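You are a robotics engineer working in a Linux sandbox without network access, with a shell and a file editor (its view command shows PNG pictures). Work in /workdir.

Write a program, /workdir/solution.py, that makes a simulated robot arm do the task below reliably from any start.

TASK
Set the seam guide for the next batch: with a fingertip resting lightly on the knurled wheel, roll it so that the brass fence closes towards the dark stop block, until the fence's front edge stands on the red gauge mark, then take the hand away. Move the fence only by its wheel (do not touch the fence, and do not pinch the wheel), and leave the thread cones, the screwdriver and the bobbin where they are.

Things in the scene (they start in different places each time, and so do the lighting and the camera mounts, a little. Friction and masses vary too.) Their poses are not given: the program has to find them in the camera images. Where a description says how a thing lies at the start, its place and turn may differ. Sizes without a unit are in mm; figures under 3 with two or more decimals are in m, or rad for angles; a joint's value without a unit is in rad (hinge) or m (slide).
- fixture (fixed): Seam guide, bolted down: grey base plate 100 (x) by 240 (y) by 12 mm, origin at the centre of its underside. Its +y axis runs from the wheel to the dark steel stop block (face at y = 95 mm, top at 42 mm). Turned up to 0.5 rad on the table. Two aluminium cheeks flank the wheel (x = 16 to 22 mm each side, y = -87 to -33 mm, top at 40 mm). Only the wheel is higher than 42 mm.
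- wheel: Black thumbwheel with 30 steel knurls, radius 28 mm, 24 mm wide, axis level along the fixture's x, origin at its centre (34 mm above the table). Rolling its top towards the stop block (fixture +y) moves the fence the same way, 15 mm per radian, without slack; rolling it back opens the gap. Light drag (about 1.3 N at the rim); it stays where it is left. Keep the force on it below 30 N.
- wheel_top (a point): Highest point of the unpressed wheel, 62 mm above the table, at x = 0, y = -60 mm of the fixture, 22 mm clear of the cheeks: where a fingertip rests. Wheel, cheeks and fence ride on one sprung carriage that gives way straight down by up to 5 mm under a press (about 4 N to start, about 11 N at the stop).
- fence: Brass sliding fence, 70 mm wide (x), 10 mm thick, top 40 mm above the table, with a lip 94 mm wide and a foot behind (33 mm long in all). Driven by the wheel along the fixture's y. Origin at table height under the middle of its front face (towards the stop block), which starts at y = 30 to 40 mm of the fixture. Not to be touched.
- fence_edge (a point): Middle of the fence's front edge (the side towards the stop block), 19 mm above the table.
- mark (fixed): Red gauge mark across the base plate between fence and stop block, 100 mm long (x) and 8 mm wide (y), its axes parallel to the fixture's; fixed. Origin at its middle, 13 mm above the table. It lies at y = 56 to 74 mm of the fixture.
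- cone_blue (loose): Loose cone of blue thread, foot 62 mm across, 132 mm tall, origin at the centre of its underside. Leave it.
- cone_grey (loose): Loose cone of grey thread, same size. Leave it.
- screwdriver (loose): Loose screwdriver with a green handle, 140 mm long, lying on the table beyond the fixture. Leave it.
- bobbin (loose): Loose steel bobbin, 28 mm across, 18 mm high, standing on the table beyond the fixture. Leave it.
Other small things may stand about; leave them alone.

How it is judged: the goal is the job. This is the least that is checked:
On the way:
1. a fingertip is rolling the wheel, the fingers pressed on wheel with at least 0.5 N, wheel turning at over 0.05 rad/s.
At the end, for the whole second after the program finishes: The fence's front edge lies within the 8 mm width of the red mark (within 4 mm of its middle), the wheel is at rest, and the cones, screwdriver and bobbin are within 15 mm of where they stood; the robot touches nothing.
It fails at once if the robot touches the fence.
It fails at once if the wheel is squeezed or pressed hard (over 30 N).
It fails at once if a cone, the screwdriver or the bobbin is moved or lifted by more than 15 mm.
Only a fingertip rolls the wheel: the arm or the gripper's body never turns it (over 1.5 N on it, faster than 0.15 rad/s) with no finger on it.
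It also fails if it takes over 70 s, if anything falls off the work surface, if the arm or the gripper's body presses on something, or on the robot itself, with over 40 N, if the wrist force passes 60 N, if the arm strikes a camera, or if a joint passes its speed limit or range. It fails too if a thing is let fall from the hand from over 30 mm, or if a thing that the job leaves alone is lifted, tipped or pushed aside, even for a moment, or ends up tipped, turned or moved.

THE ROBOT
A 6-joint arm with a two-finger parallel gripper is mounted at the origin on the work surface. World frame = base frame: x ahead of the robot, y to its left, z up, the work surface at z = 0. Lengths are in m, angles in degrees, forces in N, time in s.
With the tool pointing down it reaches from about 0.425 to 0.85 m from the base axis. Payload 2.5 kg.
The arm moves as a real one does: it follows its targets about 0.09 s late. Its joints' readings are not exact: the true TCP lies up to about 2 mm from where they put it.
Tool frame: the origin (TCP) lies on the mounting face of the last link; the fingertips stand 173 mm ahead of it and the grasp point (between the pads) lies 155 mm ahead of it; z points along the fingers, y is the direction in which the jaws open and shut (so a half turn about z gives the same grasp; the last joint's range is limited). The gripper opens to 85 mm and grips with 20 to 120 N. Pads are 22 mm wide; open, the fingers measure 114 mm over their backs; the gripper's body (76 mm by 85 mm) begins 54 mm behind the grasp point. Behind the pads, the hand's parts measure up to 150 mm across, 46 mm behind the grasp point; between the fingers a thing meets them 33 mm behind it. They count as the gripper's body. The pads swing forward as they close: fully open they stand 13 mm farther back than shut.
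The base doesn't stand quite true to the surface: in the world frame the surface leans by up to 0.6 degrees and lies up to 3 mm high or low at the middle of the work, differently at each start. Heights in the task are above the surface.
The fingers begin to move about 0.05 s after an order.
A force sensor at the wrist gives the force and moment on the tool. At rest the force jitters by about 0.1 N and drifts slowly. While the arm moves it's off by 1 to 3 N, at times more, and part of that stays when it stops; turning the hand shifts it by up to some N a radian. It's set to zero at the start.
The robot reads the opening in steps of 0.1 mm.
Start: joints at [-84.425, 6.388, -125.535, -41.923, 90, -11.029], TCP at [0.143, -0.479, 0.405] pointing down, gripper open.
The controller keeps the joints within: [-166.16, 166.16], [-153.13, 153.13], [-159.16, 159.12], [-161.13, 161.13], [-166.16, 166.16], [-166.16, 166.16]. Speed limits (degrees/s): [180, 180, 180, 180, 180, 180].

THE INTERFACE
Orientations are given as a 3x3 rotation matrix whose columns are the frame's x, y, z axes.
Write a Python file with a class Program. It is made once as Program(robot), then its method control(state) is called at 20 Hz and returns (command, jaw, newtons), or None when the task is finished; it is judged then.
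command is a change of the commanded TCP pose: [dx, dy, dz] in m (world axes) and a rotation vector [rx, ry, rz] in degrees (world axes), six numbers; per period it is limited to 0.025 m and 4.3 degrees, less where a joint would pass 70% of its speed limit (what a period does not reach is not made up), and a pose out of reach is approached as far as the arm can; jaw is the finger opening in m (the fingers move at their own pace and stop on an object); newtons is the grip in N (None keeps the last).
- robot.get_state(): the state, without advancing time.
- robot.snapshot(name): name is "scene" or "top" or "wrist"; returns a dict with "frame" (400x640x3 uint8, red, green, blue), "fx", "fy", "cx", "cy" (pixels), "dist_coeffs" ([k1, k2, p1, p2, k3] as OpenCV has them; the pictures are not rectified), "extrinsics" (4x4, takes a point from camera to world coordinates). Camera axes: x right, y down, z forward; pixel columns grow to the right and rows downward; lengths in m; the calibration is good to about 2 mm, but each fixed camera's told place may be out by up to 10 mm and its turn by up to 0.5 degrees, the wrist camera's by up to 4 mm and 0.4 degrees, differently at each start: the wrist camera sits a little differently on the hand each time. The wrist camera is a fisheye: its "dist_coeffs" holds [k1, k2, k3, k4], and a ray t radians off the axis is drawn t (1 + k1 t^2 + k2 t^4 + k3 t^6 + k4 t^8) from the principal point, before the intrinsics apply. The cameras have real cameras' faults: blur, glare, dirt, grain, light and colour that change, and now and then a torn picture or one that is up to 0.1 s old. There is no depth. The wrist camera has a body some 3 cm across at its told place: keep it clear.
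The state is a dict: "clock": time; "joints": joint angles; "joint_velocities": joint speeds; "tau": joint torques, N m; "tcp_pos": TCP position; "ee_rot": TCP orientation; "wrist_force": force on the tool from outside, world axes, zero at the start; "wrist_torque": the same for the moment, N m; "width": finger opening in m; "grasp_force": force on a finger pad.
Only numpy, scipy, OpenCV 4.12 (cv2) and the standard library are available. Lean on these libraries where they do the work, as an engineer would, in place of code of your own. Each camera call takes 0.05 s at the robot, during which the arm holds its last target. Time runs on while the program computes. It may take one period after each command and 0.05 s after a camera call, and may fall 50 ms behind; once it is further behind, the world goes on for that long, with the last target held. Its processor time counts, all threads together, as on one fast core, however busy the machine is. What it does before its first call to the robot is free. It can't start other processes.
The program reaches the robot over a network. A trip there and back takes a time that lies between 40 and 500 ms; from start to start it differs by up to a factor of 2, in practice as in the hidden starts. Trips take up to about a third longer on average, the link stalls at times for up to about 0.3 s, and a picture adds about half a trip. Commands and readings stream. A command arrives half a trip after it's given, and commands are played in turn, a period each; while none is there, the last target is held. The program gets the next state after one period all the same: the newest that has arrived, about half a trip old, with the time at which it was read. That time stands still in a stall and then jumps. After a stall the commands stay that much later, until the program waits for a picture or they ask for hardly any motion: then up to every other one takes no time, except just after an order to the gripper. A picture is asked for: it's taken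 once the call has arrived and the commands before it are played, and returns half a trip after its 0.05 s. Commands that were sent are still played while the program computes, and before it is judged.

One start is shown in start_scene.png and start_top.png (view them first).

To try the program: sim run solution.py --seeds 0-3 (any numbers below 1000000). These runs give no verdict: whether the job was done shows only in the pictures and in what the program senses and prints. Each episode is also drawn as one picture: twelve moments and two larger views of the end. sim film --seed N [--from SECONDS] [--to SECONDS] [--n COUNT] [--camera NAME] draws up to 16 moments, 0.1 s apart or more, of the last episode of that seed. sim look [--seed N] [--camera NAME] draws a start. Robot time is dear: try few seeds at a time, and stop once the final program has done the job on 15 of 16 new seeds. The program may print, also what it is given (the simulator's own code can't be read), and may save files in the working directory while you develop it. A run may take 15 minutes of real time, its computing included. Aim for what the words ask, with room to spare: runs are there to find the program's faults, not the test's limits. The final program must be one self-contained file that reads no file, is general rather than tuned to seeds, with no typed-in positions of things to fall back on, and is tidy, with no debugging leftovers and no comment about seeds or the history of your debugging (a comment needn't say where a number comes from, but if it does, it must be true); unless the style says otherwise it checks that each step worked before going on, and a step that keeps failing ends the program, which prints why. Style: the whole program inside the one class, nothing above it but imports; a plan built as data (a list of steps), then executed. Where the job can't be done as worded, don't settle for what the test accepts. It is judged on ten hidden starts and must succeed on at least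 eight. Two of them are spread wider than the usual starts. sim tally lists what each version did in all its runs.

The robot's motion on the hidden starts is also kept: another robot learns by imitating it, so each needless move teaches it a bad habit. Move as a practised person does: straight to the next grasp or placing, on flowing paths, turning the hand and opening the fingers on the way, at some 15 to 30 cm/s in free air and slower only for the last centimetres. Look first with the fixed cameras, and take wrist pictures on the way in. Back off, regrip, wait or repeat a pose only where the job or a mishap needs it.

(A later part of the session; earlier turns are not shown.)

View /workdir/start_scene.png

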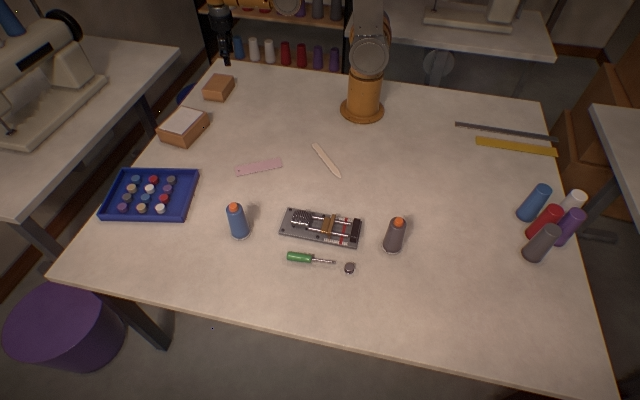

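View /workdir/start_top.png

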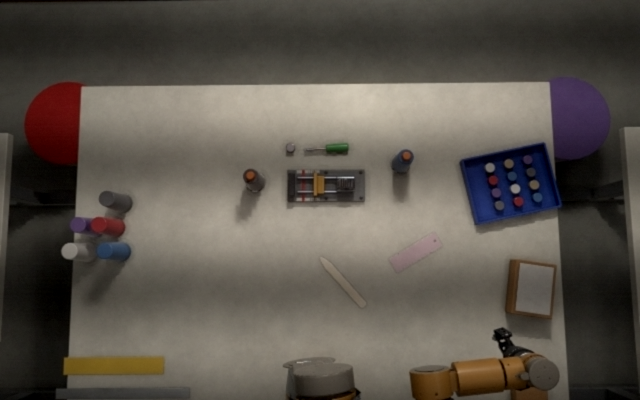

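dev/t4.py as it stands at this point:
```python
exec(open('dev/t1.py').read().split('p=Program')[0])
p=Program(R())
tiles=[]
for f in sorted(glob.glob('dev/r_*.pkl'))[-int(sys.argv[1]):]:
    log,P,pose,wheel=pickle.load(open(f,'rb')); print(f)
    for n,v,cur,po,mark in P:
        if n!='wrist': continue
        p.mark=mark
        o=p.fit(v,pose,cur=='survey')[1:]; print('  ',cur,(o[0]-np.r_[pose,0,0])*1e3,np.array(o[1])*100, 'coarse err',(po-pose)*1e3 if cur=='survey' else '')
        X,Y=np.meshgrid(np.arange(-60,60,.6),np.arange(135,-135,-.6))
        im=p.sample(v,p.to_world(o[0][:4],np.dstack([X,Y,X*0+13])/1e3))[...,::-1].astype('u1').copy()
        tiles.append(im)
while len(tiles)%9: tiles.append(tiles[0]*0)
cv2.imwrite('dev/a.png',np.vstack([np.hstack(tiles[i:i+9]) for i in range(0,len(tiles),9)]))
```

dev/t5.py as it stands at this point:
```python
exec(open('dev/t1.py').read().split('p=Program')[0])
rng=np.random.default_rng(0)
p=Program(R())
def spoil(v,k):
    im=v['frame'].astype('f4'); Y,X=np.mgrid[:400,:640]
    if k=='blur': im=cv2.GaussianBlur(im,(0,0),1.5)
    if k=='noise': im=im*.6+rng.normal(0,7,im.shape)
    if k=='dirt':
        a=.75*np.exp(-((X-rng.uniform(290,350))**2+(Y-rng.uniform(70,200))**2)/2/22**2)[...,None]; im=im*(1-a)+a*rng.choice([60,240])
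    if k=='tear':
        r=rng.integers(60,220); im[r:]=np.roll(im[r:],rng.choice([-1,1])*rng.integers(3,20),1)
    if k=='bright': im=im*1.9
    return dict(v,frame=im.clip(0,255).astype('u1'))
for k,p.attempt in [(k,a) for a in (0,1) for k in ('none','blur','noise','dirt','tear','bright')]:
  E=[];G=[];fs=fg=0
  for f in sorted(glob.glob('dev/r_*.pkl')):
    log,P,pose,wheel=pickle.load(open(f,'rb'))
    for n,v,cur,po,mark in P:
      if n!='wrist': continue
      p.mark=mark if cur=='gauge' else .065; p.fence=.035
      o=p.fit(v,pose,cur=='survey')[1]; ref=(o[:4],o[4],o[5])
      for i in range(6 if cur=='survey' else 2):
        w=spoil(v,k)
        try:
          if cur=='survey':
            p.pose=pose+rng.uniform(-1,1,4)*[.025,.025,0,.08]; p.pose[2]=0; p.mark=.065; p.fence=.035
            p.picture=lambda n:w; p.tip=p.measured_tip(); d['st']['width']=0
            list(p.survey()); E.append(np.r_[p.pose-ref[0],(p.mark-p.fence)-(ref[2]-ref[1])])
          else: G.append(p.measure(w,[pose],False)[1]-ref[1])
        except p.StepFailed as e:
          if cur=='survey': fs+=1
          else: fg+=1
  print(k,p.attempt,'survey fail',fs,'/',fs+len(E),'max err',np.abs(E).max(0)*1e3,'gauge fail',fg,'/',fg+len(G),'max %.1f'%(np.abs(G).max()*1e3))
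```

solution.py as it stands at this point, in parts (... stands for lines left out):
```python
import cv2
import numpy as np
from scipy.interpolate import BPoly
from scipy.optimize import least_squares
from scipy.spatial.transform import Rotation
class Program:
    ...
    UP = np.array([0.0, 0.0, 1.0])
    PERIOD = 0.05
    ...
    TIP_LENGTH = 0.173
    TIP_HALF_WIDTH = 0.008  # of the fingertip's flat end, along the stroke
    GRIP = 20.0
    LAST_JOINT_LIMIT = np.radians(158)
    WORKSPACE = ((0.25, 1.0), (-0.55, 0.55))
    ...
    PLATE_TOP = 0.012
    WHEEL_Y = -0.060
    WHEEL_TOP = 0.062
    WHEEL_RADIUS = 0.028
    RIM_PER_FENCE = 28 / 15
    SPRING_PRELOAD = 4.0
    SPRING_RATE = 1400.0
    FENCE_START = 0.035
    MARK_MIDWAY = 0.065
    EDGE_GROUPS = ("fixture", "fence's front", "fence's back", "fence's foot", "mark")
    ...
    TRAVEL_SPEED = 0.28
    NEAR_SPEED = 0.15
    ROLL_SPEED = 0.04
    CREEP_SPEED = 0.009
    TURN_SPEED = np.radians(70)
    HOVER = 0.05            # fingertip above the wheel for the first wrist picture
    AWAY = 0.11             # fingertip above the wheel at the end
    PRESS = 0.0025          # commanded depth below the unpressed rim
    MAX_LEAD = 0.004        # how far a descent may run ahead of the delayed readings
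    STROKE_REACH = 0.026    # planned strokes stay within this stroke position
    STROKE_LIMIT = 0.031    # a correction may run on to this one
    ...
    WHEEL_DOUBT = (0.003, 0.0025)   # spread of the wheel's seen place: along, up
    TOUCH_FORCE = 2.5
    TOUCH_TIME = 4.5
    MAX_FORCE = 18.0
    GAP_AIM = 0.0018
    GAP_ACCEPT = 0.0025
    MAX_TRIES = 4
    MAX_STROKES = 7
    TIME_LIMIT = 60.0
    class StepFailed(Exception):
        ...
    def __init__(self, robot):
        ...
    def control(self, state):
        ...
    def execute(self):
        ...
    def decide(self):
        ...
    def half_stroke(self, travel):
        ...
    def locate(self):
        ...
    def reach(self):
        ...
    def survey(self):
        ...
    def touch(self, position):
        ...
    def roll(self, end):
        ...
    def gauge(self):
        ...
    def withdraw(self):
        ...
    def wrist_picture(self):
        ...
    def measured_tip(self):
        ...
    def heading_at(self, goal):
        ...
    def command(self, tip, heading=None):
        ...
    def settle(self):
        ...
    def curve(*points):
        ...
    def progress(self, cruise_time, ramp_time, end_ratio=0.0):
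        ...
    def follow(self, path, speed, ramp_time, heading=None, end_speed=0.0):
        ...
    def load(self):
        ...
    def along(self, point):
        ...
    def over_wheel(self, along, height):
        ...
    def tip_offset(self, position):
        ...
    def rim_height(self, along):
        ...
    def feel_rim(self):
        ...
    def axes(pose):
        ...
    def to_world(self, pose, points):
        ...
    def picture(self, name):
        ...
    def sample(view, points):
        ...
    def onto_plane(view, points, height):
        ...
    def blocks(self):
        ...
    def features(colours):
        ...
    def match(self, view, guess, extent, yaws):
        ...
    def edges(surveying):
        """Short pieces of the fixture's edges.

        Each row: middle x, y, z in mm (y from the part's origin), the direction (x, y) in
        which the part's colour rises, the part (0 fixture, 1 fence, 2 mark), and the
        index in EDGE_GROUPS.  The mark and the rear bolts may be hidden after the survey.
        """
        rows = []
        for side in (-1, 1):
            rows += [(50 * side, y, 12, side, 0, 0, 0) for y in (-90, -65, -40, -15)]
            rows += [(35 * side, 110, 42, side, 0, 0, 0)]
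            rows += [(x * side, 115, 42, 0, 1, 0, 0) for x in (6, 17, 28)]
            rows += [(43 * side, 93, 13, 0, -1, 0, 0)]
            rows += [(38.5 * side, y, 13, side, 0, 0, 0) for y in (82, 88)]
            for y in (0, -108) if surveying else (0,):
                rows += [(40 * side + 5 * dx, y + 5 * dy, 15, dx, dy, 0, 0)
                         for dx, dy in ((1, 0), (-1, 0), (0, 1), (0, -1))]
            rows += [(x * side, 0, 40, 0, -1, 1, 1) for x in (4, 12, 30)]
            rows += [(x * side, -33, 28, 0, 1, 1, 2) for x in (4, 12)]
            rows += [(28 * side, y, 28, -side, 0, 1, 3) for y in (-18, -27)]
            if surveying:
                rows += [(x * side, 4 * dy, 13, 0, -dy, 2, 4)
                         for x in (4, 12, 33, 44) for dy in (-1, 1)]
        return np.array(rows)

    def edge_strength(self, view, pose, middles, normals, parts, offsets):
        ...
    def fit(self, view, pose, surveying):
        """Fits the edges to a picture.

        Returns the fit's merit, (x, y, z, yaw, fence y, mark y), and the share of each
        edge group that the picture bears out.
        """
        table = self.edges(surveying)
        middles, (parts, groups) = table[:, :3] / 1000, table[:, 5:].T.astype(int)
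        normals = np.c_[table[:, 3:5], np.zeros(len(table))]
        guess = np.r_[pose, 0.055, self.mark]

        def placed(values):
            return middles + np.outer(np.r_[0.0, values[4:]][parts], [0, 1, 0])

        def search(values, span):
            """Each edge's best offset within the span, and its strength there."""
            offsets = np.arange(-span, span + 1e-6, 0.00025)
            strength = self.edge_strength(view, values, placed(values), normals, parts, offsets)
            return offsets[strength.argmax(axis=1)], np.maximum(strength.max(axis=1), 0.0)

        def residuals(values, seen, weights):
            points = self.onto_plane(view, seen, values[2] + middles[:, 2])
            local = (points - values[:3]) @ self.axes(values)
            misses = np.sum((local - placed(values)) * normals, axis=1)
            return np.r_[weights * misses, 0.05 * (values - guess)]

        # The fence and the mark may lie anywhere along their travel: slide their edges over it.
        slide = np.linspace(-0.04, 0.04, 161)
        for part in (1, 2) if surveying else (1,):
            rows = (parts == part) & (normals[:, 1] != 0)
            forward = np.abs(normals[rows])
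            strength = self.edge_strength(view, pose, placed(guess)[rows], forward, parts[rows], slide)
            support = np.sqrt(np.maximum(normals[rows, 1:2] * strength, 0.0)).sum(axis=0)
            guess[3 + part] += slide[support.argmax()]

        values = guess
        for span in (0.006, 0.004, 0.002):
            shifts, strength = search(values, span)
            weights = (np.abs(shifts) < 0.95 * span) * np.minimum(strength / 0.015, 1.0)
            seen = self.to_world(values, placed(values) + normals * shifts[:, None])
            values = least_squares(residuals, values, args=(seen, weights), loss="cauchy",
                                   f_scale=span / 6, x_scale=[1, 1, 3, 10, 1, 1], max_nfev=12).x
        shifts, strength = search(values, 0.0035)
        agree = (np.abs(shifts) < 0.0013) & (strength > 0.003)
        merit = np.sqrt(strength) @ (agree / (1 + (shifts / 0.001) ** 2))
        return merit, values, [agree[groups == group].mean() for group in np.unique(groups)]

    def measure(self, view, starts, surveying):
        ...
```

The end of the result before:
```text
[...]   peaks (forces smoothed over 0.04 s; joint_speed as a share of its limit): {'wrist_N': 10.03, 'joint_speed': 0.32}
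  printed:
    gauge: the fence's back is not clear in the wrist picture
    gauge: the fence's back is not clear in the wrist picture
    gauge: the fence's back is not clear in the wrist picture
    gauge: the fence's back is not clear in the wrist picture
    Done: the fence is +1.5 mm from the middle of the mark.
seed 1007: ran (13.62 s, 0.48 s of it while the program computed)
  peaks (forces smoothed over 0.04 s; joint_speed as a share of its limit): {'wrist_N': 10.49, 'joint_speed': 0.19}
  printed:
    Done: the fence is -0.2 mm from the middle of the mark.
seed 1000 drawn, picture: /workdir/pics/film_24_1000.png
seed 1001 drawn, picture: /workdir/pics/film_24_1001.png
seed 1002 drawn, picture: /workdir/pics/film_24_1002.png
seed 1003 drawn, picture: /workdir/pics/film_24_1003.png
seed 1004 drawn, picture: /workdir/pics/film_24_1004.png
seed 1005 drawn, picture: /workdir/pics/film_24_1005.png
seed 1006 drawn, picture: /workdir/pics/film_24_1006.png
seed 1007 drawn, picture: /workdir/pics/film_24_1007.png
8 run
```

```bash
cd /workdir; sim run dev/dbg.py --seeds 1000; sim run dev/dbg.py --seeds 1006;  python3 dev/t4.py 2
cat > dev/t6.py <<'E'
exec(open('dev/t1.py').read().split('p=Program')[0])
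p=Program(R())
for f in sorted(glob.glob('dev/r_*.pkl')):
    log,P,pose,wheel=pickle.load(open(f,'rb'))
    for n,v,cur,po,mark in P:
        if n!='wrist': continue
        p.mark=mark; o=p.fit(v,pose,False)[1]
        T=p.edges(False); T=T[(T[:,5]==1)&(T[:,4]!=0)]; T=T[np.argsort(T[:,6],kind='stable')]; mid=T[:,:3]/1e3+[0,o[4],0]; nn=np.c_[T[:,3:5],np.zeros(len(T))]
        off=np.arange(-.0035,.0036,.00025); s=p.edge_strength(v,o,mid,nn,T[:,5].astype(int),off)
        print(f[-10:-4],cur,'f%.0f'%(o[4]*1e3),((v['extrinsics'][:3,3]-o[:3])@p.axes(o)*1e3).round(),off[s.argmax(1)]*1e3,(s.max(1)*1e3).round())
E
python3 dev/t6.py
```

View /workdir/dev/a.png

```text
seed 1000: ran (13.18 s, 0.53 s of it while the program computed)
  peaks (forces smoothed over 0.04 s; joint_speed as a share of its limit): {'wrist_N': 10.1, 'joint_speed': 0.26}
  printed:
    gauge: the fence's front is not clear in the wrist picture
    gauge: the fence's back is not clear in the wrist picture
    gauge: the fence's back is not clear in the wrist picture
    Done: the fence is -1.1 mm from the middle of the mark.
    1799215242903 locate@0.0 reach@0.0 survey@4.2 [f 32.9 m 60.3 z -3.6] decide@4.4 touch -26@4.4 roll 26@6.3 gauge@8.2 [f 61.7 m 60.3 z -4.4] decide@8.4 withdraw@8.4 gauge@9.6 gauge@9.8 gauge@10.0 gauge@11.0 [f 61.4 m 60.3 z -2.2] decide@11.8
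    pose [ 500.  138.   -4. -295.] shift [-2.2 -0.4] j6 -68
    touch Fz min -1.0 mean -0.1 max 0.9, |F| max 1.2; roll Fz min 3.9 mean 6.6 max 8.0, |F| max 10.4; 
seed 1000 drawn, picture: /workdir/pics/film_25_1000.png
1 run
seed 1006: ran (14.59 s, 0.38 s of it while the program computed)
  peaks (forces smoothed over 0.04 s; joint_speed as a share of its limit): {'wrist_N': 9.94, 'joint_speed': 0.31}
  printed:
    gauge: the fence's back is not clear in the wrist picture
    gauge: the fence's back is not clear in the wrist picture
    gauge: the fence's back is not clear in the wrist picture
    Done: the fence is +1.6 mm from the middle of the mark.
    1799215244490 locate@0.0 reach@0.0 survey@3.6 [f 32.2 m 62.7 z -4.5] decide@3.8 touch -14@3.8 roll 14@5.3 gauge@6.6 gauge@6.8 gauge@7.0 withdraw@7.0 [f 47.9 m 62.7 z -6.3] decide@8.5 touch -14@8.5 roll 14@10.1 gauge@11.4 gauge@11.6 [f 61.3 m 62.7 z -4.6] decide@11.8 withdraw@11.8 gauge@13.0 [f 61.1 m 62.7 z -4.8] decide@13.2
    pose [ 441.  -67.   -4. -261.] shift [-4.3  3. ] j6 -103
    touch Fz min -1.0 mean 0.1 max 2.2, |F| max 2.2; roll Fz min 3.9 mean 7.1 max 8.3, |F| max 10.0; 
seed 1006 drawn, picture: /workdir/pics/film_26_1006.png
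1 run
dev/r_1799215242903.pkl
   survey [ 0.  -0.   0.  -0.2 32.9 60.3] [ 97.4 100.  100.  100.  100. ] coarse err [ -1.   -4.3   3.6 -19.6]
   gauge [ 0.  -0.7 -0.8  1.4 61.7 60.3] [ 93.3 100.  100.  100. ] coarse err 
   gauge [ 0.   0.  -0.1 -1.8 62.3 60.3] [ 90.  50. 100. 100.] coarse err 
   gauge [ 0.1  0.1  0.2  2.3 61.1 60.3] [ 96.7 100.    0.  100. ] coarse err 
   gauge [ 0.5  0.1 -0.7  1.6 61.2 60.3] [ 83.3 100.    0.  100. ] coarse err 
   gauge [ 0.3  0.9  1.4  0.2 61.4 60.3] [ 86.7 100.   50.  100. ] coarse err 
dev/r_1799215244490.pkl
   survey [ 0.1  0.  -0.1 -0.3 32.2 62.7] [ 89.5 100.  100.  100.  100. ] coarse err [-2.3 -3.6  4.5 51.7]
   gauge [-0.1 -0.3 -0.2 -0.8 47.4 62.7] [ 93.3 100.    0.  100. ] coarse err 
   gauge [-0.2 -0.3 -0.2 -1.6 47.4 62.7] [ 90. 100.  25. 100.] coarse err 
   withdraw [-0.   0.4 -1.8  1.  47.9 62.7] [ 83.3 100.  100.  100. ] coarse err 
   gauge [-0.1 -0.3 -0.2 -1.4 61.3 62.7] [ 90. 100.  50. 100.] coarse err 
   gauge [-0.1 -0.3 -0.1 -1.1 61.3 62.7] [ 93.3 100.   50.  100. ] coarse err 
   gauge [ 0.3  0.4 -0.3 -0.6 61.1 62.7] [ 93.3 100.  100.  100. ] coarse err 
768943 survey f34 [  6.  -3. 260.] [ 0.2 -0.  -0.   0.2  0.2 -0.   0.2  0.2 -0.  -0. ] [62. 62. 49. 60. 57. 52. 45. 41. 45. 45.]
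768943 gauge f53 [  3.  39. 203.] [ 0.2 -0.  -0.   0.2  0.2 -0.   0.2  0.2  0.2  0.2] [63. 63. 71. 64. 62. 58. 57. 58. 59. 57.]
768943 gauge f71 [  3.  43. 202.] [-0.  -0.  -0.  -0.  -0.  -0.   0.2 -0.   0.2 -0. ] [74. 74. 74. 72. 67. 63. 55. 49. 53. 54.]
768943 gauge f74 [  3.  47. 198.] [ 0.2 -0.  -0.   0.2  0.2  0.2  0.2  0.2  0.2  0.2] [70. 69. 71. 68. 63. 61. 58. 58. 57. 57.]
768943 gauge f74 [  3.  47. 313.] [-0.  -0.3  0.2 -0.   0.2  0.7  1.   1.  -0.  -0. ] [48. 54. 46. 46. 42. 50. 47. 47. 46. 44.]
769000 survey f38 [  8.   4. 262.] [-0.  -0.   0.5 -0.   0.2  0.7 -0.  -0.  -0.   0.2] [64. 62. 79. 61. 53. 59. 41. 40. 45. 39.]
769000 gauge f64 [  3.  45. 199.] [-0.  -0.  -0.  -0.  -0.   0.2  0.5  0.2  0.2  0.5] [ 82.  75. 100.  75.  68.  67.  55.  55.  54.  51.]
769000 gauge f64 [  2.  46. 312.] [ 0.2  0.2 -0.   0.2  0.2 -0.   0.2  0.2  0.2  0.2] [68. 66. 72. 65. 68. 51. 43. 41. 41. 44.]
832040 survey f39 [  3.  -8. 262.] [ 0.2 -0.  -0.   0.2  0.2  0.7  0.2  0.2  0.2  0.2] [91. 90. 91. 75. 61. 68. 58. 56. 58. 51.]
832040 gauge f64 [  4.  44. 198.] [ 0.2 -0.  -0.   0.2  0.2  0.2  0.2  0.2  0.2  0.2] [103. 101. 137.  93.  81.  76.  69.  71.  68.  60.]
832040 gauge f65 [  2.  44. 315.] [ 0.2 -0.  -0.3  0.2  0.2  1.2 -0.  -0.  -0.  -0. ] [67. 66. 72. 62. 55. 52. 55. 53. 53. 52.]
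832161 survey f39 [  7.  11. 259.] [ 0.2 -0.  -0.5  0.2  0.2  0.2  0.7  1.   0.7  0.7] [57. 68. 62. 58. 47. 51. 40. 40. 39. 38.]
832161 gauge f54 [  3.  34. 203.] [-0.  -0.   0.2 -0.  -0.   0.2  0.7  0.7  0.7  0.5] [69. 71. 70. 56. 54. 57. 45. 46. 45. 46.]
832161 gauge f69 [  3.  36. 203.] [ 0.2  0.2 -0.   0.2  0.2 -0.   1.   0.7  0.7  0.5] [85. 89. 75. 77. 72. 64. 47. 47. 46. 47.]
832161 gauge f70 [  2.  36. 314.] [-0.3 -0.3  0.7 -0.3  0.7  0.5 -0.  -0.  -0.  -0. ] [42. 47. 58. 42. 44. 51. 39. 37. 38. 39.]
832204 survey f35 [ -4.  -9. 264.] [-0.3 -0.3  0.2  0.2  0.2 -0.   0.5  0.5  0.5  0.5] [52. 51. 72. 52. 52. 57. 50. 50. 54. 48.]
832204 gauge f50 [  3.  35. 208.] [ 0.2  0.2 -0.   0.2  0.2 -0.   0.2  0.2  0.2  0.2] [74. 75. 76. 72. 72. 82. 61. 60. 62. 64.]
832204 gauge f63 [  3.  32. 208.] [-0.  -0.   0.2 -0.  -0.  -0.   0.5  0.2  0.5  0.5] [80. 84. 75. 81. 77. 65. 63. 67. 65. 63.]
832204 gauge f63 [  3.  31. 314.] [-0.5 -0.5  0.2 -0.5 -0.3  0.5  0.2  0.2  0.2  0.2] [45. 47. 55. 43. 43. 50. 60. 55. 60. 60.]
832362 survey f36 [  4. -11. 263.] [ 0.5  0.5 -0.  -0.  -0.  -0.   0.7  0.7  0.5  0.5] [50. 58. 50. 52. 57. 58. 41. 40. 43. 45.]
832362 gauge f49 [  3.  33. 201.] [-0.  -0.   0.2 -0.  -0.  -0.   0.5  0.5  0.5  0.7] [73. 72. 67. 75. 71. 73. 43. 43. 48. 48.]
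832362 gauge f64 [  3.  33. 201.] [ 0.2 -0.   0.2  0.2 -0.  -0.3  1.   0.7  1.   0.7] [75. 78. 66. 82. 80. 83. 55. 51. 58. 58.]
832362 gauge f64 [  3.  35. 313.] [-0.  -0.  -0.  -0.  -0.  -0.   0.7  0.7  0.7  0.7] [54. 55. 64. 55. 56. 70. 49. 48. 51. 53.]
155848 survey f32 [ 11. -10. 263.] [-0.  -0.3  0.2  0.2  0.2  0.2 -0.   0.2 -0.  -0. ] [60. 59. 59. 59. 54. 57. 64. 59. 62. 58.]
155848 gauge f47 [  4.  36. 202.] [-0.  -0.   0.2 -0.  -0.  -0.   0.7  0.5  0.5  0.5] [65. 61. 68. 65. 64. 64. 72. 64. 71. 71.]
155848 gauge f63 [  3.  36. 202.] [-0.   0.2 -0.  -0.  -0.  -0.   0.5  0.5  0.5  0.5] [64. 61. 67. 64. 64. 72. 77. 70. 79. 75.]
155848 gauge f63 [  2.  36. 315.] [ 0.2  0.2 -0.   0.2  0.2 -0.   0.2  0.2  0.2  0.2] [50. 52. 57. 51. 51. 50. 61. 54. 60. 60.]
168448 survey f40 [  6.   3. 258.] [ 0.5 -0.  -0.   0.5  0.2  0.5  0.7  0.7  0.5  0.5] [75. 75. 73. 84. 81. 75. 50. 50. 47. 46.]
168448 gauge f57 [  4.  37. 201.] [ 0.2 -0.  -0.   0.2  0.2  0.2  0.5  0.5  0.5  0.5] [ 96. 106.  87.  88.  87.  71.  49.  49.  51.  49.]
168448 gauge f74 [  4.  36. 201.] [-0.  -0.  -0.3 -0.  -0.  -0.   0.7  0.7  0.7  0.7] [ 79.  83. 101.  76.  81.  74.  45.  45.  45.  44.]
168448 gauge f74 [  2.  35. 315.] [ 0.2  0.2 -0.   0.2  0.2 -0.   0.7  0.7  0.7  0.7] [84. 86. 90. 80. 77. 68. 45. 45. 45. 43.]
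181108 survey f36 [  7. -11. 264.] [-0.3 -0.   0.2  0.2  0.2  0.2  0.2  0.2 -0.  -0. ] [62. 70. 59. 63. 69. 66. 60. 65. 67. 66.]
181108 gauge f58 [  3.  41. 200.] [ 0.2 -0.  -0.   0.2 -0.   0.2  0.5  0.2  0.5  0.5] [79. 74. 72. 80. 75. 72. 92. 96. 79. 69.]
181108 gauge f58 [  2.  41. 314.] [-0.8 -0.5  0.2 -0.5 -0.8 -0.   1.   0.7  1.   1. ] [51. 46. 49. 49. 50. 53. 54. 53. 52. 52.]
242903 survey f33 [  5.  -7. 266.] [-0.  -0.   0.2  0.2  0.2  0.2  0.7  0.7  1.   0.7] [62. 59. 57. 53. 62. 61. 43. 39. 43. 41.]
242903 gauge f62 [  3.  46. 196.] [ 0.2 -0.   0.2  0.2 -0.   0.5  0.7  0.2  0.7  1. ] [54. 59. 78. 50. 63. 71. 56. 57. 52. 55.]
242903 gauge f62 [  2.  45. 313.] [ 1.2  1.5  1.2  1.5 -0.   1.  -0.  -0.   0.2  0.2] [38. 41. 46. 46. 47. 54. 34. 50. 42. 47.]
242903 gauge f61 [  2.  45. 313.] [ 0.2 -0.  -0.   0.2 -0.  -0.   1.5  1.5  1.5  1.5] [54. 42. 57. 48. 54. 57. 49. 45. 46. 53.]
242903 gauge f61 [-18.  55. 336.] [ 0.2  0.2 -0.5 -0.  -0.  -0.3  1.7  1.5  1.7  1.5] [41. 45. 39. 40. 56. 74. 52. 54. 50. 43.]
242903 gauge f61 [-37.  64. 353.] [-0.  -0.  -0.  -0.   1.   0.7 -0.   1.5 -0.   1.7] [41. 49. 47. 36. 40. 64. 32. 29. 37. 28.]
244490 survey f32 [  3.  -4. 263.] [ 0.2 -0.  -0.3 -0.   0.5  0.2  1.   1.   1.2  0.7] [73. 66. 88. 62. 64. 62. 49. 54. 53. 52.]
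244490 gauge f47 [  3.  35. 204.] [-0.  -0.3 -0.  -0.   0.2 -0.   1.5  1.5  1.5  1.2] [72. 80. 98. 69. 68. 65. 60. 62. 58. 59.]
244490 gauge f47 [  3.  35. 203.] [-0.  -0.  -0.  -0.   0.2 -0.   1.5  1.5  1.5  1.2] [72. 79. 98. 70. 68. 63. 60. 60. 57. 58.]
244490 withdraw f48 [  2.  35. 315.] [-0.  -0.  -0.   0.2  1.   1.  -0.  -0.  -0.  -0. ] [49. 57. 56. 47. 47. 60. 49. 49. 49. 48.]
244490 gauge f61 [  3.  31. 205.] [-0.  -0.   0.2 -0.  -0.   0.2  1.2  1.5  1.2  1. ] [81. 87. 99. 75. 70. 63. 60. 62. 59. 58.]
244490 gauge f61 [  3.  31. 205.] [-0.  -0.  -0.  -0.  -0.   0.2  1.2  1.5  1.2  1. ] [ 81.  87. 100.  76.  70.  63.  62.  64.  60.  61.]
244490 gauge f61 [  2.  31. 314.] [ 0.2 -0.  -0.   0.2  0.2 -0.   0.7  0.7  0.7  0.7] [67. 66. 85. 68. 67. 64. 54. 53. 52. 52.]
```

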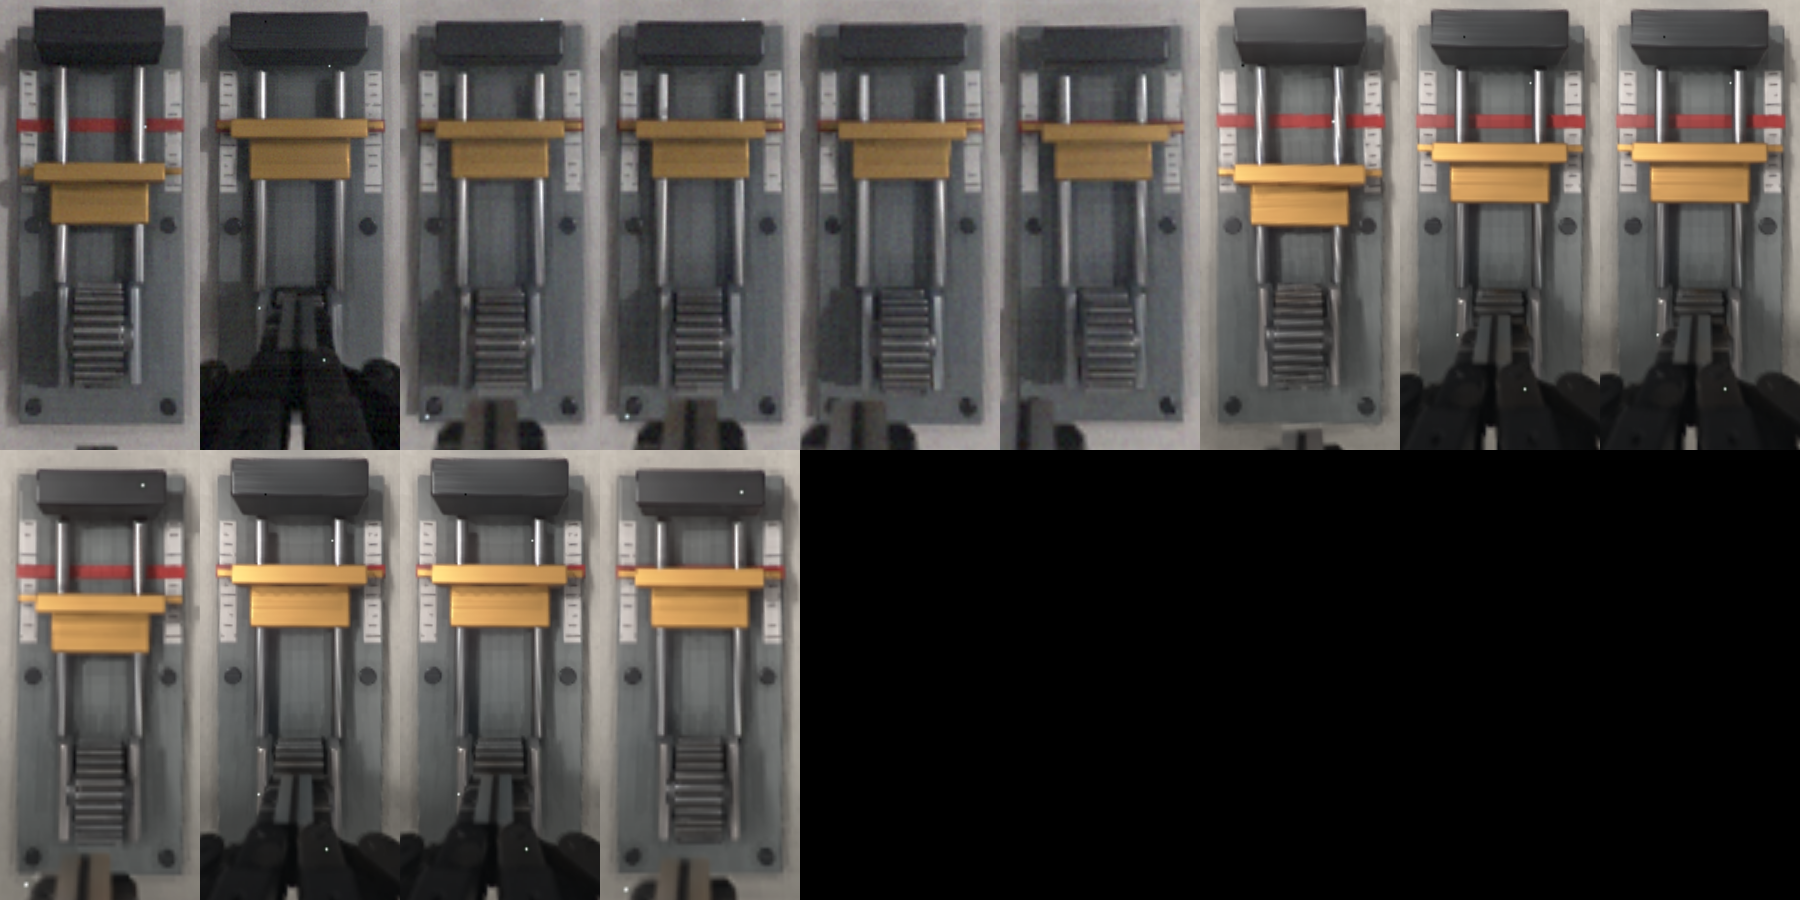

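```bash
cd /workdir; python3 - <<'E'
s=open('solution.py').read()
def rep(a,b):
    global s
    assert s.count(a)==1,a
    s=s.replace(a,b)
rep('''        rows = []
''','''        rows = []
        bevel = 0.4     # the brass looks this much smaller on each side
''')
rep("(x * side, 0, 40, 0, -1, 1, 1)","(x * side, -bevel, 40, 0, -1, 1, 1)")
rep("(x * side, -33, 28, 0, 1, 1, 2)","(x * side, bevel - 33, 28, 0, 1, 1, 2)")
rep("(28 * side, y, 28, -side","((28 - bevel) * side, y, 28, -side")
rep("for span in (0.006, 0.004, 0.002):","for span in (0.006, 0.004, 0.003):")
rep("f_scale=span / 6","f_scale=span / 5")
rep('''        agree = (np.abs(shifts) < 0.0013) & (strength > 0.003)
''','''        slack = np.array([0.0014, 0.0021, 0.0016])[parts]   # light moves the bevelled edges most
        agree = (np.abs(shifts) < slack) & (strength > 0.003)
''')
open('solution.py','w').write(s)
s=open('dev/t5.py').read()
s=s.replace("cur=='gauge'","cur!='survey'").replace("range(6 if cur=='survey' else 2)","range(3 if cur=='survey' else 1)")
open('dev/t5.py','w').write(s)
E
python3 dev/t4.py 11 | cut -c1-90; python3 dev/t5.py
```

```text
dev/r_1799214768943.pkl
   survey [ 0.1 -0.   0.2  0.3 34.  73.5] [ 89.5 100.  100.  100.  100. ] coarse err [-0. 
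   gauge [ 0.5 -0.4  0.3  1.1 53.5 73.6] [ 86.7 100.  100.  100. ] coarse err 
   gauge [ 0.4 -0.4  0.1 -0.8 71.5 73.6] [ 93.3 100.  100.  100. ] coarse err 
   gauge [ 0.5 -0.5  0.5 -0.5 74.6 73.6] [ 80. 100. 100. 100.] coarse err 
   gauge [ 0.1 -0.2  1.8  1.7 74.7 73.6] [ 83.3 100.  100.  100. ] coarse err 
dev/r_1799214769000.pkl
   survey [ 0.1 -0.   0.2  0.6 37.5 64. ] [ 94.7 100.  100.  100.  100. ] coarse err [2.8 
   gauge [ 0.2 -0.2  0.6 -1.3 64.  64. ] [100. 100. 100. 100.] coarse err 
   gauge [ 0.5 -0.6  2.2  1.2 64.3 64. ] [100. 100. 100. 100.] coarse err 
dev/r_1799214832040.pkl
   survey [-0.  -0.1  0.  -0.1 38.9 63.8] [ 92.1 100.  100.  100.  100. ] coarse err [-2.1
   gauge [-0.2 -0.2  0.   0.3 63.9 63.7] [ 93.3 100.  100.  100. ] coarse err 
   gauge [ 0.1 -0.2  0.2  0.2 64.4 63.7] [100. 100. 100. 100.] coarse err 
dev/r_1799214832161.pkl
   survey [ 0.  -0.1  0.2  0.  38.9 69.3] [ 94.7 100.  100.  100.  100. ] coarse err [  6.
   gauge [-0.5 -0.6  0.8 -0.5 54.2 69.3] [100. 100. 100. 100.] coarse err 
   gauge [-0.5 -0.7  0.6 -1.3 69.5 69.3] [100. 100. 100. 100.] coarse err 
   gauge [-0.1 -0.8  0.7 -2.3 69.8 69.3] [100. 100. 100. 100.] coarse err 
dev/r_1799214832204.pkl
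   survey [-0.   0.   0.1  0.1 35.3 63.4] [ 97.4 100.  100.  100.  100. ] coarse err [-11.
   gauge [-0.1 -0.3 -0.3 -0.9 50.  63.5] [ 96.7 100.  100.  100. ] coarse err 
   gauge [ 0.  -0.4 -0.  -0.  63.7 63.5] [ 96.7 100.  100.  100. ] coarse err 
   gauge [ 0.1 -0.   0.3  2.6 63.3 63.5] [ 80. 100. 100. 100.] coarse err 
dev/r_1799214832362.pkl
   survey [-0.  -0.   0.1 -0.1 36.3 64.7] [ 89.5 100.  100.  100.  100. ] coarse err [  1.
   gauge [ 0.2  0.2 -0.   1.  49.  64.7] [ 90. 100. 100. 100.] coarse err 
   gauge [ 0.1 -0.1  0.2  1.4 64.1 64.7] [ 90. 100. 100. 100.] coarse err 
   gauge [-0.2 -0.7  2.1 -1.5 64.7 64.7] [ 80. 100. 100. 100.] coarse err 
dev/r_1799215155848.pkl
   survey [ 0.1 -0.1  0.5  1.3 32.2 63.8] [ 94.7 100.  100.  100.  100. ] coarse err [ 8.9
   gauge [-0.4 -0.3  0.8 -0.4 47.  63.8] [ 96.7 100.  100.  100. ] coarse err 
   gauge [-0.4 -0.3  0.5  0.3 63.6 63.8] [100. 100. 100. 100.] coarse err 
   gauge [ 0.1  0.1 -0.2  1.7 63.6 63.8] [ 93.3 100.  100.  100. ] coarse err 
dev/r_1799215168448.pkl
   survey [ 0.  -0.  -0.  -0.6 39.8 73.6] [ 97.4 100.  100.  100.  100. ] coarse err [ 2.7
   gauge [-0.4 -0.5 -0.5 -1.  57.1 73.6] [ 96.7 100.  100.  100. ] coarse err 
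   gauge [-0.4 -0.6 -0.1 -0.3 74.3 73.6] [100. 100. 100. 100.] coarse err 
   gauge [ 0.3 -0.  -1.2 -1.2 74.5 73.6] [ 93.3 100.  100.  100. ] coarse err 
dev/r_1799215181108.pkl
   survey [ 0.  -0.   0.3 -0.  36.9 58.1] [ 89.5 100.  100.  100.  100. ] coarse err [ 2.7
   gauge [ 0.1  0.1  0.3  0.4 58.6 58.2] [ 90. 100. 100. 100.] coarse err 
   gauge [-0.3  0.2 -0.2 -0.2 58.5 58.2] [ 83.3 100.  100.  100. ] coarse err 
dev/r_1799215242903.pkl
   survey [ 0.  -0.   0.  -0.1 33.2 60.3] [ 94.7 100.  100.  100.  100. ] coarse err [ -1.
   gauge [-0.  -0.7 -0.7  1.4 61.9 60.3] [ 93.3 100.  100.  100. ] coarse err 
   gauge [-0.1  0.  -0.1 -0.6 61.8 60.3] [ 86.7 100.  100.  100. ] coarse err 
   gauge [ 0.2  0.1  0.1  1.6 61.7 60.3] [ 93.3 100.  100.  100. ] coarse err 
   gauge [ 0.3  0.2 -0.7  0.4 61.8 60.3] [ 83.3 100.  100.  100. ] coarse err 
   gauge [ 0.4  0.8  1.7 -0.6 61.7 60.3] [ 90. 100. 100. 100.] coarse err 
dev/r_1799215244490.pkl
   survey [-0.   0.1 -0.2 -0.4 32.4 62.7] [ 89.5 100.  100.  100.  100. ] coarse err [-2.3
   gauge [-0.2 -0.3 -0.3 -1.4 48.  62.7] [ 93.3 100.  100.  100. ] coarse err 
   gauge [-0.2 -0.3 -0.3 -1.7 48.  62.7] [ 90. 100. 100. 100.] coarse err 
   withdraw [ 0.   0.2 -0.8 -0.8 47.7 62.7] [ 80. 100. 100. 100.] coarse err 
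   gauge [-0.1 -0.3 -0.3 -1.4 61.8 62.7] [ 90. 100. 100. 100.] coarse err 
   gauge [-0.1 -0.3 -0.2 -1.8 61.8 62.7] [ 93.3 100.  100.  100. ] coarse err 
   gauge [ 0.2  0.4 -0.   0.2 61.4 62.7] [ 93.3 100.  100.  100. ] coarse err 
none 0 survey fail 0 / 33 max err [0.1 0.1 0.2 1.6 0.1] gauge fail 0 / 36 max 0.0
blur 0 survey fail 3 / 33 max err [0.5 1.3 2.1 3.8 0.5] gauge fail 3 / 36 max 0.7
noise 0 survey fail 0 / 33 max err [0.2 0.4 0.7 3.8 0.6] gauge fail 1 / 36 max 0.8
dirt 0 survey fail 0 / 33 max err [0.1 0.1 0.3 0.8 0.1] gauge fail 0 / 36 max 0.2
tear 0 survey fail 8 / 33 max err [24.4 11.1  1.8 34.1  0.3] gauge fail 25 / 36 max 0.2
bright 0 survey fail 3 / 33 max err [0.1 0.2 0.4 1.6 0.4] gauge fail 4 / 36 max 0.6
none 1 survey fail 0 / 33 max err [0.1 0.1 0.3 1.  0.1] gauge fail 0 / 36 max 0.0
blur 1 survey fail 0 / 33 max err [0.5 1.  1.9 3.8 0.5] gauge fail 0 / 36 max 0.7
noise 1 survey fail 0 / 33 max err [0.1 0.3 0.5 3.1 1. ] gauge fail 0 / 36 max 0.6
dirt 1 survey fail 0 / 33 max err [0.1 0.1 0.2 1.3 0.1] gauge fail 0 / 36 max 0.3
tear 1 survey fail 3 / 33 max err [24.8  8.3  2.3 34.8  0.3] gauge fail 11 / 36 max 0.9
bright 1 survey fail 3 / 33 max err [0.1 0.2 0.3 1.9 0.4] gauge fail 4 / 36 max 0.6
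```

```bash
cd /workdir; sim run solution.py --seeds 2000-2007 | grep -v drawn
```

```text
seed 2000: ran (11.05 s, 0.58 s of it while the program computed)
  peaks (forces smoothed over 0.04 s; joint_speed as a share of its limit): {'wrist_N': 8.51, 'joint_speed': 0.25}
  printed:
    Done: the fence is +0.1 mm from the middle of the mark.
seed 2001: ran (11.39 s, 0.55 s of it while the program computed)
  peaks (forces smoothed over 0.04 s; joint_speed as a share of its limit): {'wrist_N': 8.23, 'joint_speed': 0.3}
  printed:
    Done: the fence is +1.5 mm from the middle of the mark.
seed 2002: ran (11.31 s, 0.65 s of it while the program computed)
  peaks (forces smoothed over 0.04 s; joint_speed as a share of its limit): {'wrist_N': 9.53, 'joint_speed': 0.19}
  printed:
    Done: the fence is -0.2 mm from the middle of the mark.
seed 2003: ran (10.62 s, 0.56 s of it while the program computed)
  peaks (forces smoothed over 0.04 s; joint_speed as a share of its limit): {'wrist_N': 10.13, 'joint_speed': 0.27}
  printed:
    Done: the fence is +0.5 mm from the middle of the mark.
seed 2004: ran (10.69 s, 0.53 s of it while the program computed)
  peaks (forces smoothed over 0.04 s; joint_speed as a share of its limit): {'wrist_N': 9.27, 'joint_speed': 0.27}
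  printed:
    Done: the fence is +0.5 mm from the middle of the mark.
seed 2005: ran (14.42 s, 0.58 s of it while the program computed)
  peaks (forces smoothed over 0.04 s; joint_speed as a share of its limit): {'wrist_N': 5.9, 'joint_speed': 0.26}
  printed:
    Done: the fence is -1.4 mm from the middle of the mark.
seed 2006: ran (14.14 s, 0.6 s of it while the program computed)
  peaks (forces smoothed over 0.04 s; joint_speed as a share of its limit): {'wrist_N': 8.4, 'joint_speed': 0.23}
  printed:
    Done: the fence is -0.6 mm from the middle of the mark.
seed 2007: ran (13.82 s, 0.61 s of it while the program computed)
  peaks (forces smoothed over 0.04 s; joint_speed as a share of its limit): {'wrist_N': 10.55, 'joint_speed': 0.27}
  printed:
    Done: the fence is -0.2 mm from the middle of the mark.
8 run
```

```bash
cd /workdir; sim run solution.py --seeds 2008-2015 | grep -v drawn; sim tally; python3 - <<'E'
import cv2,glob,numpy as np
T=[];U=[]
for s in range(2000,2016):
    im=cv2.imread(glob.glob(f'pics/film_*_{s}.png')[-1])
    t=cv2.resize(im[675+100:675+290,240:360],None,fx=2,fy=2,interpolation=cv2.INTER_CUBIC); cv2.putText(t,str(s),(3,18),0,.6,(0,0,255),2); T.append(t)
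    U.append(np.hstack([im[40:200,50:250],im[490:650,950:1150]]))
cv2.imwrite('dev/a.png',np.vstack([np.hstack(T[:8]),np.hstack(T[8:])]))
cv2.imwrite('dev/b.png',np.vstack([np.hstack(U[i:i+4]) for i in range(0,16,4)]))
E
```

View /workdir/dev/a.png

View /workdir/dev/b.png

```text
seed 2008: ran (13.42 s, 0.47 s of it while the program computed)
  peaks (forces smoothed over 0.04 s; joint_speed as a share of its limit): {'wrist_N': 10.98, 'joint_speed': 0.22}
  printed:
    Done: the fence is -0.9 mm from the middle of the mark.
seed 2009: ran (11.37 s, 0.56 s of it while the program computed)
  peaks (forces smoothed over 0.04 s; joint_speed as a share of its limit): {'wrist_N': 10.93, 'joint_speed': 0.25}
  printed:
    Done: the fence is -0.3 mm from the middle of the mark.
seed 2010: ran (13.73 s, 0.42 s of it while the program computed)
  peaks (forces smoothed over 0.04 s; joint_speed as a share of its limit): {'wrist_N': 10.07, 'joint_speed': 0.21}
  printed:
    Done: the fence is -0.1 mm from the middle of the mark.
seed 2011: ran (13.27 s, 0.55 s of it while the program computed)
  peaks (forces smoothed over 0.04 s; joint_speed as a share of its limit): {'wrist_N': 10.27, 'joint_speed': 0.27}
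  printed:
    Done: the fence is -0.6 mm from the middle of the mark.
seed 2012: ran (13.68 s, 0.5 s of it while the program computed)
  peaks (forces smoothed over 0.04 s; joint_speed as a share of its limit): {'wrist_N': 10.99, 'joint_speed': 0.3}
  printed:
    Done: the fence is -0.6 mm from the middle of the mark.
seed 2013: ran (14.27 s, 0.53 s of it while the program computed)
  peaks (forces smoothed over 0.04 s; joint_speed as a share of its limit): {'wrist_N': 6.97, 'joint_speed': 0.27}
  printed:
    Done: the fence is +0.5 mm from the middle of the mark.
seed 2014: ran (13.81 s, 0.53 s of it while the program computed)
  peaks (forces smoothed over 0.04 s; joint_speed as a share of its limit): {'wrist_N': 10.56, 'joint_speed': 0.22}
  printed:
    Done: the fence is +0.1 mm from the middle of the mark.
seed 2015: ran (11.4 s, 0.53 s of it while the program computed)
  peaks (forces smoothed over 0.04 s; joint_speed as a share of its limit): {'wrist_N': 8.25, 'joint_speed': 0.26}
  printed:
    Done: the fence is -0.3 mm from the middle of the mark.
8 run
version 1, dev/probe0.py: 1 runs, on seeds 0; peak wrist force 0 N, highest fall 0 mm, largest shift of a thing to be left alone 0 mm
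version 2, dev/probe1.py: 1 runs, on seeds 0; peak wrist force 10 N, highest fall 0 mm, largest shift of a thing to be left alone 0 mm
version 3, dev/dbg.py: 2 runs, on seeds 0-1; peak wrist force 1 N, highest fall 0 mm, largest shift of a thing to be left alone 0 mm
version 4, dev/dbg.py: 2 runs, on seeds 0-1; peak wrist force 10 N, highest fall 0 mm, largest shift of a thing to be left alone 0 mm
version 5, dev/dbg.py: 4 runs, on seeds 2-5; peak wrist force 11 N, highest fall 0 mm, largest shift of a thing to be left alone 0 mm
version 6, dev/dbg.py: 3 runs, on seeds 8,13,20; peak wrist force 0 N, highest fall 0 mm, largest shift of a thing to be left alone 0 mm
version 7, dev/dbg.py: 5 runs, on seeds 8,13,20,1000,1006; peak wrist force 11 N, highest fall 0 mm, largest shift of a thing to be left alone 0 mm
version 8, solution.py: 8 runs, on seeds 1000-1007; peak wrist force 11 N, highest fall 0 mm, largest shift of a thing to be left alone 0 mm
version 9, solution.py as it stands: 16 runs, on seeds 2000-2015; peak wrist force 11 N, highest fall 0 mm, largest shift of a thing to be left alone 0 mm
```

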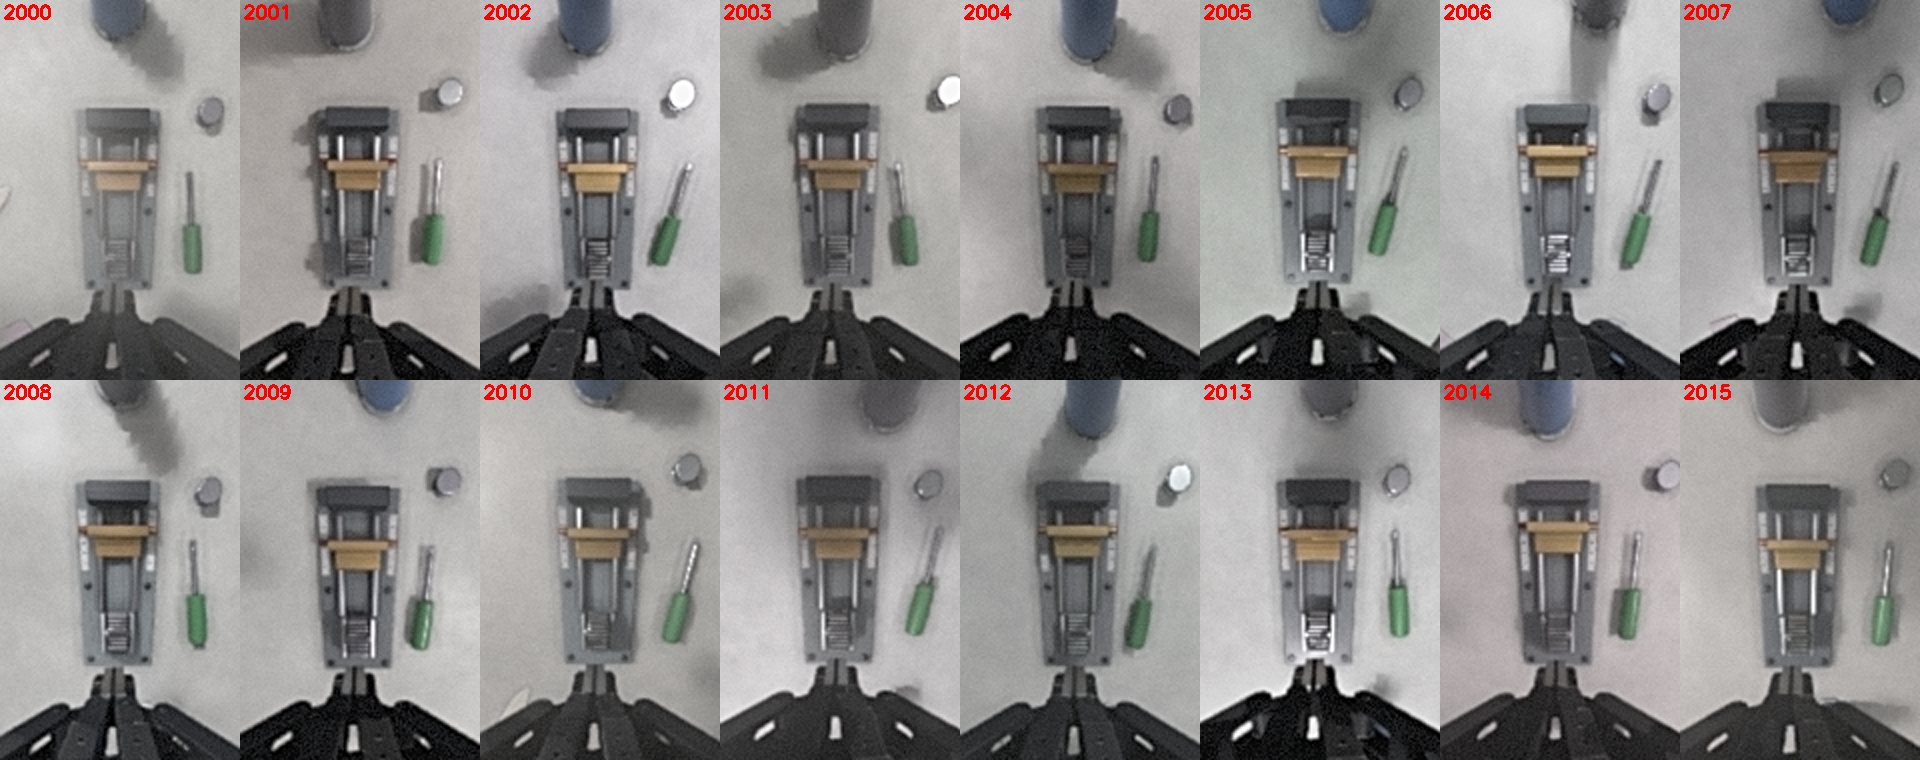

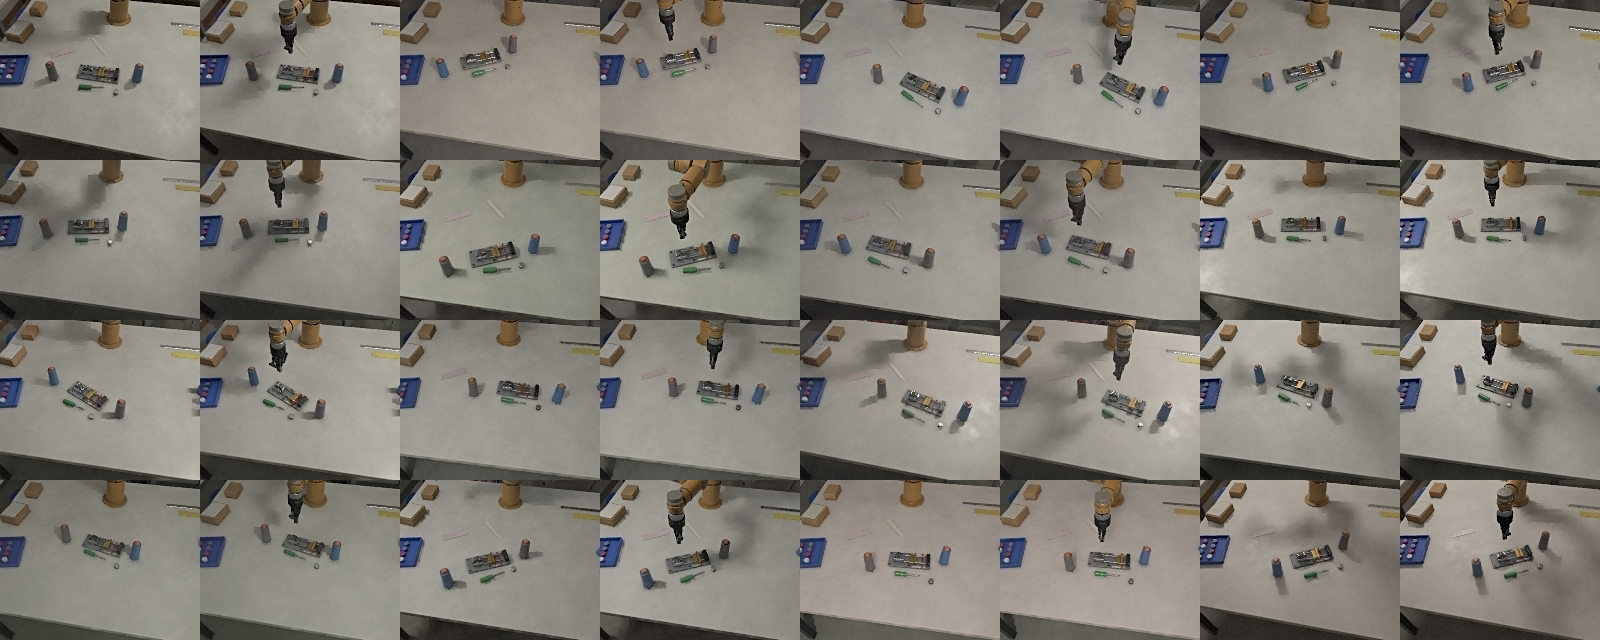

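```bash
cd /workdir; grep -nE "^[^ ]" solution.py; grep -niE "seed|debug|open\(|pickle|todo" solution.py; wc -l solution.py; sed -n '/^    def edges/,/^    def edge_strength/p' solution.py
```

```text
1:import cv2
2:import numpy as np
3:from scipy.interpolate import BPoly
4:from scipy.optimize import least_squares
5:from scipy.spatial.transform import Rotation
8:class Program:
527 solution.py
    def edges(surveying):
        """Short pieces of the fixture's edges.

        Each row: middle x, y, z in mm (y from the part's origin), the direction (x, y) in
        which the part's colour rises, the part (0 fixture, 1 fence, 2 mark), and the
        index in EDGE_GROUPS.  The mark and the rear bolts may be hidden after the survey.
        """
        rows = []
        bevel = 0.4     # the brass looks this much smaller on each side
        for side in (-1, 1):
            rows += [(50 * side, y, 12, side, 0, 0, 0) for y in (-90, -65, -40, -15)]
            rows += [(35 * side, 110, 42, side, 0, 0, 0)]
            rows += [(x * side, 115, 42, 0, 1, 0, 0) for x in (6, 17, 28)]
            rows += [(43 * side, 93, 13, 0, -1, 0, 0)]
            rows += [(38.5 * side, y, 13, side, 0, 0, 0) for y in (82, 88)]
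            for y in (0, -108) if surveying else (0,):
                rows += [(40 * side + 5 * dx, y + 5 * dy, 15, dx, dy, 0, 0)
                         for dx, dy in ((1, 0), (-1, 0), (0, 1), (0, -1))]
            rows += [(x * side, -bevel, 40, 0, -1, 1, 1) for x in (4, 12, 30)]
            rows += [(x * side, bevel - 33, 28, 0, 1, 1, 2) for x in (4, 12)]
            rows += [((28 - bevel) * side, y, 28, -side, 0, 1, 3) for y in (-18, -27)]
            if surveying:
                rows += [(x * side, 4 * dy, 13, 0, -dy, 2, 4)
                         for x in (4, 12, 33, 44) for dy in (-1, 1)]
        return np.array(rows)

    def edge_strength(self, view, pose, middles, normals, parts, offsets):
```

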